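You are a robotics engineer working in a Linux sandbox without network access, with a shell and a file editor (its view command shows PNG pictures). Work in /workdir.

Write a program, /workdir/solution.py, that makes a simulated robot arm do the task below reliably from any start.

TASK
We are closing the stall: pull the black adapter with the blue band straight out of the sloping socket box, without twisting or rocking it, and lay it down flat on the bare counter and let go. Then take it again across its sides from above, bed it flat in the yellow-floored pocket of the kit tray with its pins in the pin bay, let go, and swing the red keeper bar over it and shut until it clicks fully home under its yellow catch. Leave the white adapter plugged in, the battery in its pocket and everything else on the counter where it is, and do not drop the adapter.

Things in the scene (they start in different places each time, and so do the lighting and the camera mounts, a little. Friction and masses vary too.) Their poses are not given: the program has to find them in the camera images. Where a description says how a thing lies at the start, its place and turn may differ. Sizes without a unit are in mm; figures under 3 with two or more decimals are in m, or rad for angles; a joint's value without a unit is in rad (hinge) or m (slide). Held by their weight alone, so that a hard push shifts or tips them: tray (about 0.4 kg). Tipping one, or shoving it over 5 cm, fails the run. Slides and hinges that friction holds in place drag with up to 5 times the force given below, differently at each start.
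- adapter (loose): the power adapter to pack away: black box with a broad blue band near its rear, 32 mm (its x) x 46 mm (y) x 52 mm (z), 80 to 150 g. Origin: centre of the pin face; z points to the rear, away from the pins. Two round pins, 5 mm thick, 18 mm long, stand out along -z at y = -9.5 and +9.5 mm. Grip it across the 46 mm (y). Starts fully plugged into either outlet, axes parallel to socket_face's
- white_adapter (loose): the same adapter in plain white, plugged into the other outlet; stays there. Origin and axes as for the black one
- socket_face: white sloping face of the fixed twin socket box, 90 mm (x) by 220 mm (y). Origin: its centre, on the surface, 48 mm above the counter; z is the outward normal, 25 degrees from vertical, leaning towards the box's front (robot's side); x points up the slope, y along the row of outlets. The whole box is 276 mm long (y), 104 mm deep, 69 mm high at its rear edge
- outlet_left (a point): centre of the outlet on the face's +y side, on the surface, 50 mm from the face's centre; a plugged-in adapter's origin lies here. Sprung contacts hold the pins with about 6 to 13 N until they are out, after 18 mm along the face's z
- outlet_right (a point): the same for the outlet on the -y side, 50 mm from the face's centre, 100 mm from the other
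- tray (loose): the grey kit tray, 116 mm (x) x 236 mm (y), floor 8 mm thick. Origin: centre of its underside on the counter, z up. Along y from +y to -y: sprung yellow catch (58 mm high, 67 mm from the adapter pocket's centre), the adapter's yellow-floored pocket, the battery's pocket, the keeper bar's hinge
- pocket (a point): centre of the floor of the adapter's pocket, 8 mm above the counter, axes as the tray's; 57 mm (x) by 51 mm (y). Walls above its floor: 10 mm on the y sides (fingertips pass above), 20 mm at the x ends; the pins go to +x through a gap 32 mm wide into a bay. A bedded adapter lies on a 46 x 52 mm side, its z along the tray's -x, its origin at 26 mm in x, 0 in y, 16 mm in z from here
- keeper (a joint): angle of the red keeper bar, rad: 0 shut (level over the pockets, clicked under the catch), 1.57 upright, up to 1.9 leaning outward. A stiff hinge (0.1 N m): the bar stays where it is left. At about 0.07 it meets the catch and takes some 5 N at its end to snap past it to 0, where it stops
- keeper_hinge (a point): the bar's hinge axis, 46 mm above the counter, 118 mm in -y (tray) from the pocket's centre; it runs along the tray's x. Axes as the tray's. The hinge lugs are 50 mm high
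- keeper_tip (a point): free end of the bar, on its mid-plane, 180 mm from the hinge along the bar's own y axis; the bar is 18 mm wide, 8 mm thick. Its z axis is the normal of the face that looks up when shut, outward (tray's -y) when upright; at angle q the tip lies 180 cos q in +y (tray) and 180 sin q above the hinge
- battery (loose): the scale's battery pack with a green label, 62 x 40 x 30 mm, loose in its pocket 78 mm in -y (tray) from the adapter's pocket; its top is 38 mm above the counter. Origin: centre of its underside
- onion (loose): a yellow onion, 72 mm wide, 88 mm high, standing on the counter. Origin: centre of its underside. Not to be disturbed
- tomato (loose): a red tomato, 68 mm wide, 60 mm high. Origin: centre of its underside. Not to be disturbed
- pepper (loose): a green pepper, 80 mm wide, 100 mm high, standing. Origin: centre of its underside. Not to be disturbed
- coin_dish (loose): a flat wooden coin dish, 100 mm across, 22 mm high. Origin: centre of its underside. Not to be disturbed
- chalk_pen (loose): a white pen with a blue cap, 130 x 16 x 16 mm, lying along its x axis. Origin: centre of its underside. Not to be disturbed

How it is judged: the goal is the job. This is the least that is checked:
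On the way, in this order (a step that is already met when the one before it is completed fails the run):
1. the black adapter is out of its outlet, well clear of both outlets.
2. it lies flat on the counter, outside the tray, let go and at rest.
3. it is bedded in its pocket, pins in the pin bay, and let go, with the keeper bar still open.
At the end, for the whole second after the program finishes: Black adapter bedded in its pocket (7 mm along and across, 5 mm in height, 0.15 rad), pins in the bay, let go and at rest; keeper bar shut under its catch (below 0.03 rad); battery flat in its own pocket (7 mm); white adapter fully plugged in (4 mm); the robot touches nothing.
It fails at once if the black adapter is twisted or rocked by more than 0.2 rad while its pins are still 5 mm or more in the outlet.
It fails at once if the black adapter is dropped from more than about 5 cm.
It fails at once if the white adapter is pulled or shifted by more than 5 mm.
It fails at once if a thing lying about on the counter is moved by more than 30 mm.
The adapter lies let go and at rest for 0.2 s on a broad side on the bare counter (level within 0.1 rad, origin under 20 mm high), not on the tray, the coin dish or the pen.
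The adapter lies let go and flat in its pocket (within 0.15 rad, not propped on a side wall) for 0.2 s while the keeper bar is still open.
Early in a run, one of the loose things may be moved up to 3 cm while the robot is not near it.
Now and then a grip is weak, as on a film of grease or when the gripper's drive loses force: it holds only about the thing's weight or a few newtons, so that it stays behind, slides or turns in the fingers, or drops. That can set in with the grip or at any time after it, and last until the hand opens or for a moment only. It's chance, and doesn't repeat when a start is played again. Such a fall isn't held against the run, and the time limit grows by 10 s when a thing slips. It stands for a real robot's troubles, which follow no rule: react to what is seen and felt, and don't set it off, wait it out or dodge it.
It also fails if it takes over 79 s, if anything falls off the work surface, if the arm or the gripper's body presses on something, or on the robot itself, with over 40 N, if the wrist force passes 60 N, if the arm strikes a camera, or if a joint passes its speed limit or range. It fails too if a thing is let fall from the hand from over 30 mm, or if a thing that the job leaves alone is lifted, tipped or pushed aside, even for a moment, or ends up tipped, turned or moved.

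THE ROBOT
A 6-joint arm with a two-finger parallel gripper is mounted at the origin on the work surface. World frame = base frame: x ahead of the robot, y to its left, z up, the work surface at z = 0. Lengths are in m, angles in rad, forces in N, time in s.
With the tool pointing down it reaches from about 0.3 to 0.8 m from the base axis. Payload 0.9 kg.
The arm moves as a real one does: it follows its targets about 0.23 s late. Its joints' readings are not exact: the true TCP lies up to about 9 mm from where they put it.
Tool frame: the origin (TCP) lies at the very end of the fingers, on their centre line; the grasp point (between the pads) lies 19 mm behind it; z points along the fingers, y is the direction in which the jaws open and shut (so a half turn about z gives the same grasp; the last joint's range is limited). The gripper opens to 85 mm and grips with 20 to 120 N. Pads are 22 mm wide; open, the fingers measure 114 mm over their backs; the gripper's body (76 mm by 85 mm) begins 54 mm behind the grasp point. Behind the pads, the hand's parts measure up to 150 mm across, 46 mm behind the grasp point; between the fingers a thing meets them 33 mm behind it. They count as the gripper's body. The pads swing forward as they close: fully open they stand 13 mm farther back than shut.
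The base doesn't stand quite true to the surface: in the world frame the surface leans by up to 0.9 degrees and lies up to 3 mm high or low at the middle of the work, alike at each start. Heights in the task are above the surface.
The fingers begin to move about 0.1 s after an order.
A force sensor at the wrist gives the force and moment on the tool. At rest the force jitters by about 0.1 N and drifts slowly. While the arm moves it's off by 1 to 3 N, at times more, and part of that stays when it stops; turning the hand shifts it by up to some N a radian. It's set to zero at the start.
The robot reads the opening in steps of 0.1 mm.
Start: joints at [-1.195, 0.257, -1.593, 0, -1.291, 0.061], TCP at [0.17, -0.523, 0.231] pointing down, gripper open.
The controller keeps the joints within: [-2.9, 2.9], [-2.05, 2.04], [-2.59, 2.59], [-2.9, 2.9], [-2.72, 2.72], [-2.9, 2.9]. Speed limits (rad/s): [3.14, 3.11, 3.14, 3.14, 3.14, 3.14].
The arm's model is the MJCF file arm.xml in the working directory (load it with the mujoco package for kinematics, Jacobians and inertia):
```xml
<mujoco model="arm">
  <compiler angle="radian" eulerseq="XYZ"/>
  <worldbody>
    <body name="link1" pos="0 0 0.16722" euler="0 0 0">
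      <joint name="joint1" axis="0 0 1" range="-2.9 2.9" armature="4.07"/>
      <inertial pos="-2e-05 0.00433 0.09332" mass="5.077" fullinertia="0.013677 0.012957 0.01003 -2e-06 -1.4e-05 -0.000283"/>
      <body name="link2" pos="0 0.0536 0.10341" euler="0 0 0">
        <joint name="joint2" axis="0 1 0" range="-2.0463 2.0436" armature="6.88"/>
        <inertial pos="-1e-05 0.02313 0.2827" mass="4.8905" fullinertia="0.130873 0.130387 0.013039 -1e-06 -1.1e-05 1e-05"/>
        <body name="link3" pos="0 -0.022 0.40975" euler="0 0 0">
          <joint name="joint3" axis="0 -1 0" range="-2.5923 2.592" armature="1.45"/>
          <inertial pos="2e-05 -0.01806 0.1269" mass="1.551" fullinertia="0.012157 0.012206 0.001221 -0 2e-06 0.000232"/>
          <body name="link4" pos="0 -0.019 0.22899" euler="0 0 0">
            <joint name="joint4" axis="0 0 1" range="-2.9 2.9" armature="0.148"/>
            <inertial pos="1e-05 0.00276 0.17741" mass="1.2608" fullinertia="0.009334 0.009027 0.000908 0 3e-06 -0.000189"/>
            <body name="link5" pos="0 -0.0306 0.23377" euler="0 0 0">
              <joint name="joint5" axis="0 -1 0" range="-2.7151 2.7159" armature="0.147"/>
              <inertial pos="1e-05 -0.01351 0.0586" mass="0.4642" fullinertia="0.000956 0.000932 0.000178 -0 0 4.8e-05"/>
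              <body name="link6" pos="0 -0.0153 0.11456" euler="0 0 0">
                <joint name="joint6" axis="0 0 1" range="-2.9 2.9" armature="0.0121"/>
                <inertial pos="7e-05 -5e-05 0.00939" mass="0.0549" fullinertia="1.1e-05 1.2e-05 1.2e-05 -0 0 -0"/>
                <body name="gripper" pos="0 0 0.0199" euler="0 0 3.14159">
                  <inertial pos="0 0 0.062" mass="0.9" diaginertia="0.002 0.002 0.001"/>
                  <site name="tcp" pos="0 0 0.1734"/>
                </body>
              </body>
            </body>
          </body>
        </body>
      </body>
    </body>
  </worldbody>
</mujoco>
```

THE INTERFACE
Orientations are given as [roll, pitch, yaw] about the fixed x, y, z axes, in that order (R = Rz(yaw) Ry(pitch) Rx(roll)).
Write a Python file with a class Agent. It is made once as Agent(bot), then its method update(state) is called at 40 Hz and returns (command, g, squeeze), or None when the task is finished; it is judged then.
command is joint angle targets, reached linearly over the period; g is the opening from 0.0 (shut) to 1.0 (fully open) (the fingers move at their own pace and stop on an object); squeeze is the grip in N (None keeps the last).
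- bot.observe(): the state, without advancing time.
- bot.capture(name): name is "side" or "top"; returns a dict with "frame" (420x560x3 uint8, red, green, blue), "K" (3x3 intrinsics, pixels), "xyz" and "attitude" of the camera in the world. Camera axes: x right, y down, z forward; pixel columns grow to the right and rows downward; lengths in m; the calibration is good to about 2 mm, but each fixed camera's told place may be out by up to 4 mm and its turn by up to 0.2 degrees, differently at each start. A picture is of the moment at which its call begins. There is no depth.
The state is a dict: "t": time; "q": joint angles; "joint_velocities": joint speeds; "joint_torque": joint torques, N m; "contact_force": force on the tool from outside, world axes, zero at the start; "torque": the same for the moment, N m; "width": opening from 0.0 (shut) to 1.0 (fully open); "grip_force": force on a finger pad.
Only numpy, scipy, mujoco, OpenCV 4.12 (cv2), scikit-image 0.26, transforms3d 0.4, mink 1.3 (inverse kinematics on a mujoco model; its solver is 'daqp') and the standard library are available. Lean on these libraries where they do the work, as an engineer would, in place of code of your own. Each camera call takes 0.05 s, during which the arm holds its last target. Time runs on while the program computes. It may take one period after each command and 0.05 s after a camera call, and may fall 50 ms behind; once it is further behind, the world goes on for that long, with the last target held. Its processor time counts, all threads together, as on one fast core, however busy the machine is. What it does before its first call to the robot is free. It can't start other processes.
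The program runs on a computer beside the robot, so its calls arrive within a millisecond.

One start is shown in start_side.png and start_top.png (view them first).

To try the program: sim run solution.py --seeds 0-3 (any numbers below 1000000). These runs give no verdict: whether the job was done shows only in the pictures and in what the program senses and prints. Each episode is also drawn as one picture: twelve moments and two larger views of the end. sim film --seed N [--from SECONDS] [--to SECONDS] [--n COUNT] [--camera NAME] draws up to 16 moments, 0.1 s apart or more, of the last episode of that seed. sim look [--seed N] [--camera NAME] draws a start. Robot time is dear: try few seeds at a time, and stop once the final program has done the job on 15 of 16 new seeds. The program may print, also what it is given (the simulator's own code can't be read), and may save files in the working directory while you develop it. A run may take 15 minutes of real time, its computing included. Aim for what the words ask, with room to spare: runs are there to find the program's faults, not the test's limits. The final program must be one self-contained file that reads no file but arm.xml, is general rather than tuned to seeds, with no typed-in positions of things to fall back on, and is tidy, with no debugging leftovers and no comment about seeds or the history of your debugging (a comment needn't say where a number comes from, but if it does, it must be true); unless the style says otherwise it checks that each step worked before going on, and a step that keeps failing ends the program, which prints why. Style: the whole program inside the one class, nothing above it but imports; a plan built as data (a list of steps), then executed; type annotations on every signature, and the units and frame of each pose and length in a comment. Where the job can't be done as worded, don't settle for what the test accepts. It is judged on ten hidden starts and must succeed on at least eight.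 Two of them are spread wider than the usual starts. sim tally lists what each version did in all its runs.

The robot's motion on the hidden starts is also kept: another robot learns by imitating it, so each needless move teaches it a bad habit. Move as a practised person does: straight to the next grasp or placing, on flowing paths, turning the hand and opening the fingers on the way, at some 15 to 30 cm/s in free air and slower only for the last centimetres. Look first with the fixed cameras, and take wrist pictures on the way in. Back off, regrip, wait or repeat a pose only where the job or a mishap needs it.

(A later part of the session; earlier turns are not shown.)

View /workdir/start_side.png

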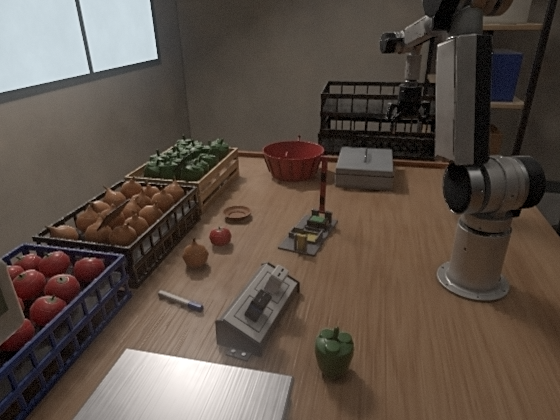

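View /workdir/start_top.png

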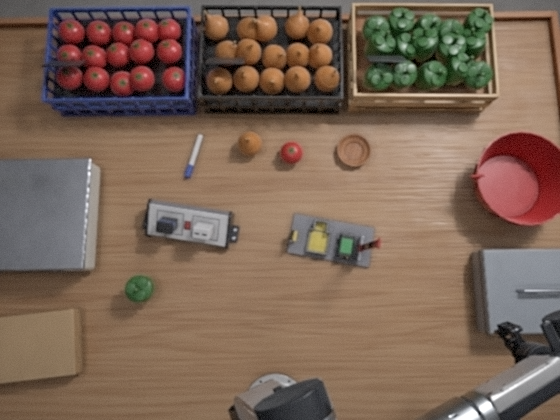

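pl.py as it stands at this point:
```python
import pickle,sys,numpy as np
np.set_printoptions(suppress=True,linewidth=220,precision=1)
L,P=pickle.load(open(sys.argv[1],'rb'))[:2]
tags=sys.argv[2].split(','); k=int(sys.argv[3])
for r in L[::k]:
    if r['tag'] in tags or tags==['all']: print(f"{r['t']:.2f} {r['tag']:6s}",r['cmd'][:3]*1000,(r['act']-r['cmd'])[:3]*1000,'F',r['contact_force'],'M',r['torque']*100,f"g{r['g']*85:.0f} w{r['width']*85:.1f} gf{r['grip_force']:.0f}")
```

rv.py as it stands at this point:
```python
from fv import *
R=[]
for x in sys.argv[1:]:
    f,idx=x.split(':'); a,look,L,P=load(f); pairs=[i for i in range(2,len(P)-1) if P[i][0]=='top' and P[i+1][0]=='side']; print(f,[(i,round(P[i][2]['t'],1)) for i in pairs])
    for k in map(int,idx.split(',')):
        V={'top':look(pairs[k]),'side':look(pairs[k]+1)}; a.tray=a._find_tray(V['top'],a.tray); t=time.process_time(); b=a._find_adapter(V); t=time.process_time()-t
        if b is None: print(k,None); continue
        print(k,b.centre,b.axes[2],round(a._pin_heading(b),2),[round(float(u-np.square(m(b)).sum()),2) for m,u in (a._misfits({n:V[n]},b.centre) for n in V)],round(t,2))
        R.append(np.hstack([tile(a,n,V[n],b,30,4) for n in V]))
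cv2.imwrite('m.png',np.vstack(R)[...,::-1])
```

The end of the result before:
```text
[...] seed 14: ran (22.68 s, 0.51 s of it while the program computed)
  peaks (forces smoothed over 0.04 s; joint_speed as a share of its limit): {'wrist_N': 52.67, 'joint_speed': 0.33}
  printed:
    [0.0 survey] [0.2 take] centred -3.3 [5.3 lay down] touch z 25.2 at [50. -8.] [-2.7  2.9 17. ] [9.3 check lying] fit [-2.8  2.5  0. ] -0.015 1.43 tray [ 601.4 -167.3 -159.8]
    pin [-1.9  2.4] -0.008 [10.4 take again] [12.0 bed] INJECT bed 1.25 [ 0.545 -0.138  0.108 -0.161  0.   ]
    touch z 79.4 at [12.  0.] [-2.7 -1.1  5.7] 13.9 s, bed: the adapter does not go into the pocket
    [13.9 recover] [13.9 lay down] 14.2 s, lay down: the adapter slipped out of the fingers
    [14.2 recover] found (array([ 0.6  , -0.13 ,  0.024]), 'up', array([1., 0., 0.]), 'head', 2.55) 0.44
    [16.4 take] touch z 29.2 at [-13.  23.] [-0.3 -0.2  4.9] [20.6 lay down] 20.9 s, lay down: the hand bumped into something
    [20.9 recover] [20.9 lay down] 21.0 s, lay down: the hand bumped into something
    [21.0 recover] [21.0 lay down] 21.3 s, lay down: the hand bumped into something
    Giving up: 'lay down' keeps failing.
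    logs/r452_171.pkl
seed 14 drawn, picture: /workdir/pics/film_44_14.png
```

```bash
cd /workdir; python pl.py logs/r545_244.pkl recover 2 | awk '$1>11.2 && $1<12.7'; python pl.py logs/r452_171.pkl all 2 | awk '($1>13.2 && $1<14.3)||($1>19.8)';python pl.py logs/r516_301.pkl all 1 | awk '($1>19.1 && $1<19.4)'; python rv.py r452_171:0,1 r545_244:1,2
```

View /workdir/m.png

View /workdir/pics/film_44_14.png

```text
11.22 recover [363.9 174.6  61.5] [4.2 1.9 2.7] F [ 3.6 -0.1 -0.7] M [2.9 6.1 1.1] g0 w0.0 gf0
11.28 recover [361.4 173.2  61.3] [4.7 2.1 0.6] F [ 3.8 -0.2  0.6] M [3.9 3.2 1.6] g0 w0.0 gf0
11.32 recover [358.9 171.8  61.6] [ 4.6  2.  -1.7] F [ 3.4 -0.6 -0.3] M [2.  7.  1.8] g0 w0.0 gf0
11.38 recover [356.5 170.4  62.2] [ 4.5  1.8 -3.2] F [ 3.3 -0.3 -0.6] M [1.5 6.9 2.5] g0 w-0.0 gf0
11.43 recover [354.1 169.1  63.1] [ 4.4  1.8 -3.6] F [ 3.5 -0.5 -0.3] M [3.  4.4 1. ] g0 w-0.0 gf0
11.47 recover [351.7 167.8  64.3] [ 4.7  2.1 -3.3] F [ 3.7 -0.1 -0.3] M [2.4 3.  1.3] g0 w-0.0 gf0
11.53 recover [349.4 166.5  65.5] [ 5.3  2.7 -2.8] F [ 3.7 -0.3 -0.2] M [3.7 3.3 1.4] g0 w-0.0 gf0
11.57 recover [347.  165.2  66.8] [ 5.9  3.3 -2.2] F [4.3 0.1 0.1] M [5.2 1.4 2.3] g0 w-0.0 gf0
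11.62 recover [344.6 163.8  67.9] [ 5.7  3.3 -1.8] F [ 3.7 -0.6  0.6] M [2.2 5.3 1.4] g0 w0.0 gf0
11.68 recover [342.2 162.5  68.9] [ 5.4  3.2 -1.5] F [ 3.8 -0.2 -0.4] M [4.6 1.9 0.8] g0 w-0.0 gf0
11.72 recover [339.7 161.1  69.7] [ 5.2  3.1 -1.5] F [ 3.4 -0.5  0.1] M [4.6 3.9 0.9] g0 w-0.0 gf0
11.78 recover [337.1 159.6  70.4] [ 5.   3.  -1.4] F [ 4.1  0.4 -0.1] M [4.1 4.9 1.9] g0 w-0.0 gf0
11.82 recover [334.6 158.2  70.9] [ 5.   2.9 -1.2] F [ 3.7  0.1 -0.4] M [4.  3.2 0.7] g0 w-0.0 gf0
11.88 recover [332.  156.8  71.2] [ 5.   2.9 -0.9] F [ 3.8 -0.5  0.4] M [3.7 2.8 1.5] g0 w-0.0 gf0
11.93 recover [329.4 155.3  71.3] [ 5.1  2.9 -0.6] F [ 3.9 -0.5 -0.8] M [3.7 4.6 2.8] g0 w0.0 gf0
11.97 recover [326.8 153.9  71.3] [ 5.1  2.9 -0.1] F [ 4.1 -0.7 -0.1] M [2.1 5.5 1.7] g0 w0.0 gf0
12.03 recover [324.2 152.4  71.1] [5.1 2.9 0.3] F [ 4.3 -0.7  0.1] M [1.8 5.6 1.1] g0 w0.0 gf0
12.07 recover [321.6 151.   70.8] [5.  2.8 0.6] F [ 4.   0.4 -0.3] M [1.8 6.7 1.1] g0 w0.0 gf0
12.12 recover [319.2 149.6  70.3] [4.7 2.6 1. ] F [ 3.6 -0.8 -0.2] M [ 0.8 10.5  1. ] g0 w-0.0 gf0
12.18 recover [317.  148.4  69.8] [4.3 2.3 1.3] F [4.9 0.1 6.3] M [ 13.2 -11.5   1.3] g0 w-0.0 gf3
12.22 recover [315.2 147.4  69.4] [4.4 2.3 1.7] F [ 5.7 -0.6  8.6] M [ 17.6 -20.4   0. ] g0 w-0.0 gf4
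12.28 recover [318.9 149.4  72.3] [-0.6 -0.4 -1.2] F [ 6.  -0.1 10.7] M [ 23.8 -28.2   1.7] g0 w-0.0 gf6
12.32 recover [318.9 149.4  72.5] [-1.1 -0.6 -1.1] F [ 4.6 -0.1  1. ] M [6.4 1.5 0.3] g0 w-0.0 gf0
12.38 recover [318.9 149.4  73.5] [-1.5 -0.9 -2. ] F [ 4.2 -0.1  0.8] M [5.3 1.  0.9] g0 w-0.0 gf0
12.43 recover [318.9 149.4  75.7] [-2.2 -1.3 -4.3] F [ 3.8 -0.6  0.6] M [5.7 4.9 0.8] g0 w-0.0 gf0
12.47 recover [318.9 149.4  79.7] [-2.8 -1.7 -7.9] F [ 3.  -0.1 -0.8] M [0.8 5.2 1.4] g0 w-0.0 gf0
12.53 recover [318.9 149.4  85.7] [ -2.8  -1.6 -12.1] F [ 2.9 -0.9 -1.2] M [1.5 7.7 1.8] g0 w0.0 gf0
12.57 recover [318.9 149.4  93.5] [ -2.1  -1.2 -15.9] F [ 2.6 -0.7 -1.1] M [2.2 6.5 0.6] g0 w0.0 gf0
12.62 recover [318.9 149.4 102.5] [ -1.2  -0.7 -18.7] F [ 3.6 -0.4 -0.8] M [3.4 4.6 0.6] g0 w0.0 gf0
12.68 recover [318.9 149.4 112.3] [ -0.6  -0.3 -20.5] F [ 4.6 -1.1 -1.8] M [2.4 5.7 1.4] g0 w0.0 gf0
13.25 bed    [ 539.1 -138.3  107.9] [-22.5  -1.8   0.3] F [ 0.7  0.7 -0.9] M [-0.5 -0.1 -0.1] g0 w44.9 gf41
13.30 bed    [ 550.  -137.4  107.9] [-22.5  -1.9   0.5] F [ 0.5 -0.4 -1.3] M [ 0.5  0.8 -0.5] g0 w44.9 gf41
13.35 bed    [ 560.8 -136.5  107.8] [-22.3  -1.9   0.7] F [ 0.3 -0.2 -2. ] M [-0.3 -0.3 -0.5] g0 w44.9 gf41
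13.40 bed    [ 571.  -135.7  107.4] [-21.5  -1.8   1.2] F [-0.6 -0.8 -0.8] M [-1.2 -0.6 -0. ] g0 w47.4 gf0
13.45 bed    [ 579.9 -134.9  106.2] [-19.6  -1.7   2.3] F [ 0.7 -1.8  1. ] M [ 0.1 -1.4 -0.4] g0 w52.4 gf0
13.50 bed    [ 587.  -134.3  104.1] [-16.3  -1.4   4.1] F [ 0.5 -0.6  0.7] M [ 0.3 -3.4 -0.5] g0 w52.7 gf0
13.55 bed    [ 591.9 -133.9  100.8] [-12.1  -1.    6.2] F [ 1.9 -0.2 -0.3] M [-0.6 -4.9 -0.1] g0 w52.7 gf0
13.60 bed    [ 594.8 -133.7   96.4] [-7.7 -0.6  8.4] F [ 2.1 -0.3  0.8] M [ 1.3 -5.8 -0.9] g0 w52.7 gf0
13.65 bed    [ 596.1 -133.6   91.1] [-4.  -0.2 10.3] F [1.2 1.1 1.1] M [ 1.  -8.  -1.2] g0 w52.7 gf0
13.70 bed    [ 596.5 -133.6   85.3] [-2.2  0.2 11.6] F [ 1.  -0.3 -0.2] M [ 1.  -1.6 -1.5] g0 w52.7 gf0
13.75 bed    [ 596.5 -133.6   79.7] [-0.8  0.3 11.9] F [-0.3 -0.7 -0.5] M [ 1.1 -0.9  0.2] g0 w52.7 gf0
13.80 bed    [ 596.5 -133.6   74.5] [ 0.8  0.  12. ] F [-0.  -0.2  1. ] M [-4.1 15.6 -4. ] g0 w52.7 gf1
13.85 bed    [ 596.5 -133.6   70.2] [ 2.2 -0.2 11.6] F [-0.5 -1.6  2.9] M [-10.   22.3  -4.9] g0 w52.7 gf1
13.90 lay_down [ 598.8 -133.8   80.6] [-0.3  0.  -3.5] F [-4.1 -0.5 12.6] M [-45.1  97.7 -17.2] g0 w46.8 gf5
13.95 lay_down [ 598.8 -133.8   80.8] [-1.5  0.  -4.8] F [-7.1 -0.4 18.4] M [-56.2 128.  -17.7] g0 w39.7 gf6
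14.00 lay_down [ 598.8 -133.8   81.6] [-1.7  0.1 -5.4] F [-3.2 -0.1 10.6] M [-21.7  72.3  -9.9] g0 w32.0 gf4
14.05 lay_down [ 598.8 -133.8   82.6] [-1.6  0.1 -6.5] F [0.3 0.3 1.8] M [-1.5 12.5 -2.6] g0 w24.6 gf1
14.10 lay_down [ 598.8 -133.8   83.5] [-1.6  0.1 -6.7] F [ 0.9  0.6 -1.2] M [ 0.3  0.  -1.8] g0 w17.1 gf0
14.15 lay_down [ 598.8 -133.8   83.6] [-1.5  0.1 -5. ] F [ 0.8  0.1 -0.5] M [ 0.4  1.1 -0.2] g0 w9.7 gf0
14.20 recover [ 598.8 -133.8   83.7] [-0.7 -0.1 -2.5] F [ 0.6 -0.  -0.8] M [-0.5 -0.5 -0.8] g0 w2.2 gf0
14.25 recover [ 598.8 -133.8   83.9] [ 0.1 -0.2 -0.6] F [ 1.3  0.6 -0. ] M [-1.  -0.9 -1. ] g0 w0.0 gf0
19.81 take   [ 601.2 -132.5   35.3] [-0.  -0.1  2. ] F [ 0.1  0.4 -0.4] M [ 1.  -0.8 -0.8] g70 w69.9 gf0
19.86 take   [ 601.2 -132.5   34.3] [-0.  -0.1  2. ] F [ 0.3 -0.2 -0.3] M [-0.5  0.  -0.2] g70 w69.9 gf0
19.91 take   [ 601.2 -132.5   33.3] [-0.  -0.1  2. ] F [0.8 0.2 0.6] M [-0.1 -0.8 -0.5] g70 w69.9 gf0
19.96 take   [ 601.2 -132.5   32.3] [-0.  -0.1  2. ] F [ 0.2 -0.2  0.2] M [ 0.2 -0.  -0. ] g70 w69.9 gf0
20.01 take   [ 601.2 -132.5   31.3] [-0.  -0.1  2. ] F [ 0.1 -0.  -0.1] M [ 0.7 -0.9 -1.2] g70 w69.9 gf0
20.06 take   [ 601.2 -132.5   30.4] [-0.  -0.1  1.9] F [0.3 0.9 0. ] M [ 0.3 -0.  -0.2] g70 w69.9 gf0
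20.11 take   [ 601.2 -132.5   29.6] [-0.  -0.1  1.7] F [-0.1  0.3  0.4] M [ 0.1 -0.2 -0.7] g70 w69.9 gf0
20.16 take   [ 601.2 -132.5   28.9] [-0.  -0.1  1.5] F [ 0.2 -0.1  0.1] M [ 0.6 -0.4 -0.6] g70 w69.9 gf0
20.21 take   [ 601.2 -132.5   28.4] [-0.1 -0.1  1.1] F [0.5 0.2 0. ] M [ 0.1 -0.2 -0.3] g70 w69.9 gf0
20.26 take   [ 601.1 -132.6   30.4] [ 0.  -0.  -1.3] F [-0.5  0.5  7.6] M [13.3 10.1  1.4] g0 w69.9 gf4
20.31 take   [ 601.1 -132.6   30.4] [ 0.  -0.  -1.4] F [-0.7  0.5  7.5] M [13.2 11.5  1.4] g0 w69.9 gf4
20.36 take   [ 601.1 -132.6   30.4] [ 0.3  0.1 -1.1] F [-0.7  9.3 27.1] M [183.5  15.7  23.7] g0 w67.7 gf14
20.41 take   [ 601.1 -132.6   30.4] [ 1.1 -0.5  0.8] F [-10.3 -10.6  42.7] M [-230.6  214.9  -42. ] g0 w61.0 gf20
20.46 take   [ 601.1 -132.6   30.4] [ 1.9 -1.2  2.7] F [-3.9  9.9 50.7] M [193.5 133.9  -1. ] g0 w53.7 gf25
20.51 take   [ 601.1 -132.6   30.4] [ 2.4 -1.3  3.8] F [-0.1 10.5 54.4] M [78.2 95.   1.2] g0 w46.4 gf29
20.56 take   [ 601.1 -132.6   30.4] [ 2.6 -1.1  4. ] F [-2.9  7.8 46. ] M [87.1 97.   4.9] g0 w45.4 gf62
20.61 lay_down [ 601.1 -132.6   30.4] [ 2.6 -1.1  4. ] F [-3.   7.6 45.5] M [82.7 94.3  5.6] g0 w45.4 gf62
20.66 lay_down [ 601.1 -132.6   30.5] [ 2.6 -1.1  4. ] F [-3.   6.9 45.5] M [67.4 95.9  6.7] g0 w45.4 gf62
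20.71 lay_down [ 601.1 -132.6   31. ] [ 2.6 -1.1  3.5] F [-2.9  6.6 45.8] M [61.9 96.6  7. ] g0 w45.4 gf62
20.76 lay_down [ 601.1 -132.6   32.3] [ 2.6 -1.1  2.2] F [-3.1  6.4 45.7] M [58.5 98.3  7.1] g0 w45.4 gf62
20.81 lay_down [ 601.1 -132.6   35.1] [ 2.6 -1.1 -0.6] F [-3.1  6.2 45.7] M [57.2 96.9  7.4] g0 w45.4 gf62
20.86 lay_down [ 601.1 -132.6   39.6] [ 2.6 -1.1 -5. ] F [-2.3  5.5 39.9] M [47.1 76.9  8.1] g0 w45.4 gf59
20.91 lay_down [ 604.2 -134.1   32. ] [-0.6  0.5  2.9] F [ 4.1  0.5 11.6] M [-18.  -55.8  11.6] g0 w45.4 gf46
20.96 lay_down [ 603.2 -133.8   32.1] [-0.4  0.4  2.9] F [2.1 0.4 6.5] M [-22.  -29.7   0.9] g0 w45.4 gf45
21.01 lay_down [ 603.2 -133.8   32.2] [-0.3  0.4  2.5] F [-0.6  1.9 34.7] M [-9.3 46.3 -2.7] g0 w45.4 gf60
21.06 lay_down [ 603.2 -133.8   32.6] [-0.3  0.4  2.1] F [-1.7  1.8 32.6] M [-5.9 70.4 -3. ] g0 w45.4 gf58
21.11 lay_down [ 603.2 -133.8   34. ] [-0.3  0.4  0.7] F [-3.2  2.3 31.5] M [ 0.  96.9 -4.2] g0 w45.4 gf58
21.16 lay_down [ 603.2 -133.8   36.7] [-0.3  0.4 -2. ] F [-4.1  3.  30.5] M [ 18.4 110.6  -5.1] g0 w45.4 gf57
21.21 lay_down [ 603.2 -133.8   41.2] [-0.2  0.4 -6.5] F [-5.3  3.6 29.3] M [ 27.  134.1  -6.5] g0 w45.4 gf57
21.26 lay_down [ 603.2 -133.8   47.5] [ -0.3   0.4 -12.5] F [-0.   1.7 12.1] M [ 7.2 18.2 -1. ] g0 w45.4 gf48
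19.12 recover [ 424.1 -266.7   58.3] [-0.  -0.1  2. ] F [ 0.4 -0.8  0.5] M [ 4.1  2.  -3.8] g0 w0.0 gf0
19.14 recover [ 424.1 -266.7   57.9] [-0.  -0.1  2. ] F [ 0.5 -0.2  0.5] M [ 2.6  3.  -3.6] g0 w0.0 gf0
19.17 check_bedded [ 424.1 -266.8   60.8] [-0.   0.  -1.2] F [-3.1  2.2 21.5] M [44.7 73.  -3.2] g0 w0.0 gf11
19.19 recover [ 423.8 -266.4   62.6] [ 0.4 -0.5 -2.9] F [-2.7  3.9 28.4] M [86.2 73.4 -3.5] g0 w0.0 gf14
19.22 recover [ 423.8 -266.4   62.6] [ 0.4 -0.5 -2.9] F [-2.7  3.9 28.4] M [87.6 74.5 -3.5] g0 w0.0 gf14
19.24 recover [ 423.8 -266.4   62.6] [ 0.3 -0.5 -2.9] F [-1.   3.  21.6] M [67.2 38.9 -3.6] g0 w0.0 gf11
19.27 recover [ 423.8 -266.4   62.6] [ 0.3 -0.5 -2.9] F [0.9 1.3 7.9] M [36.8  3.9 -3.2] g0 w0.0 gf4
19.29 recover [ 423.8 -266.4   62.8] [ 0.3 -0.5 -3. ] F [1.2 0.8 3.7] M [22.9 -3.6 -3.2] g0 w-0.0 gf2
19.32 recover [ 423.8 -266.4   63.1] [ 0.3 -0.5 -3.4] F [1.1 0.7 4. ] M [23.3 -3.2 -3.4] g0 w-0.0 gf2
19.34 recover [ 423.8 -266.4   63.7] [ 0.3 -0.5 -3.9] F [1.9 0.7 3.8] M [ 19.7 -11.5  -3.1] g0 w-0.0 gf2
19.37 recover [ 423.8 -266.4   64.6] [ 0.2 -0.4 -4.8] F [ 1.6 -0.7  0.9] M [-2.5 -7.8 -3.8] g0 w-0.0 gf0
19.39 recover [ 423.8 -266.4   65.9] [-0.1 -0.3 -5.9] F [ 1.3 -1.   0.3] M [ 5.7  2.4 -3.9] g0 w0.0 gf0
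r452_171 [(4, 16.4), (6, 21.3)]
0 [ 0.6   -0.13   0.024] [1. 0. 0.] 2.55 [1.43, 0.23] 0.59
1 None
r545_244 [(3, 7.4), (5, 9.1), (7, 14.2), (9, 15.1), (11, 20.0), (13, 20.9), (15, 25.7), (17, 25.7)]
1 [0.335 0.159 0.026] [-0.  0. -1.] -2.63 [0.47, 0.11] 0.14
2 [0.302 0.139 0.026] [-0.  0. -1.] -2.76 [0.38, 0.18] 0.15
```

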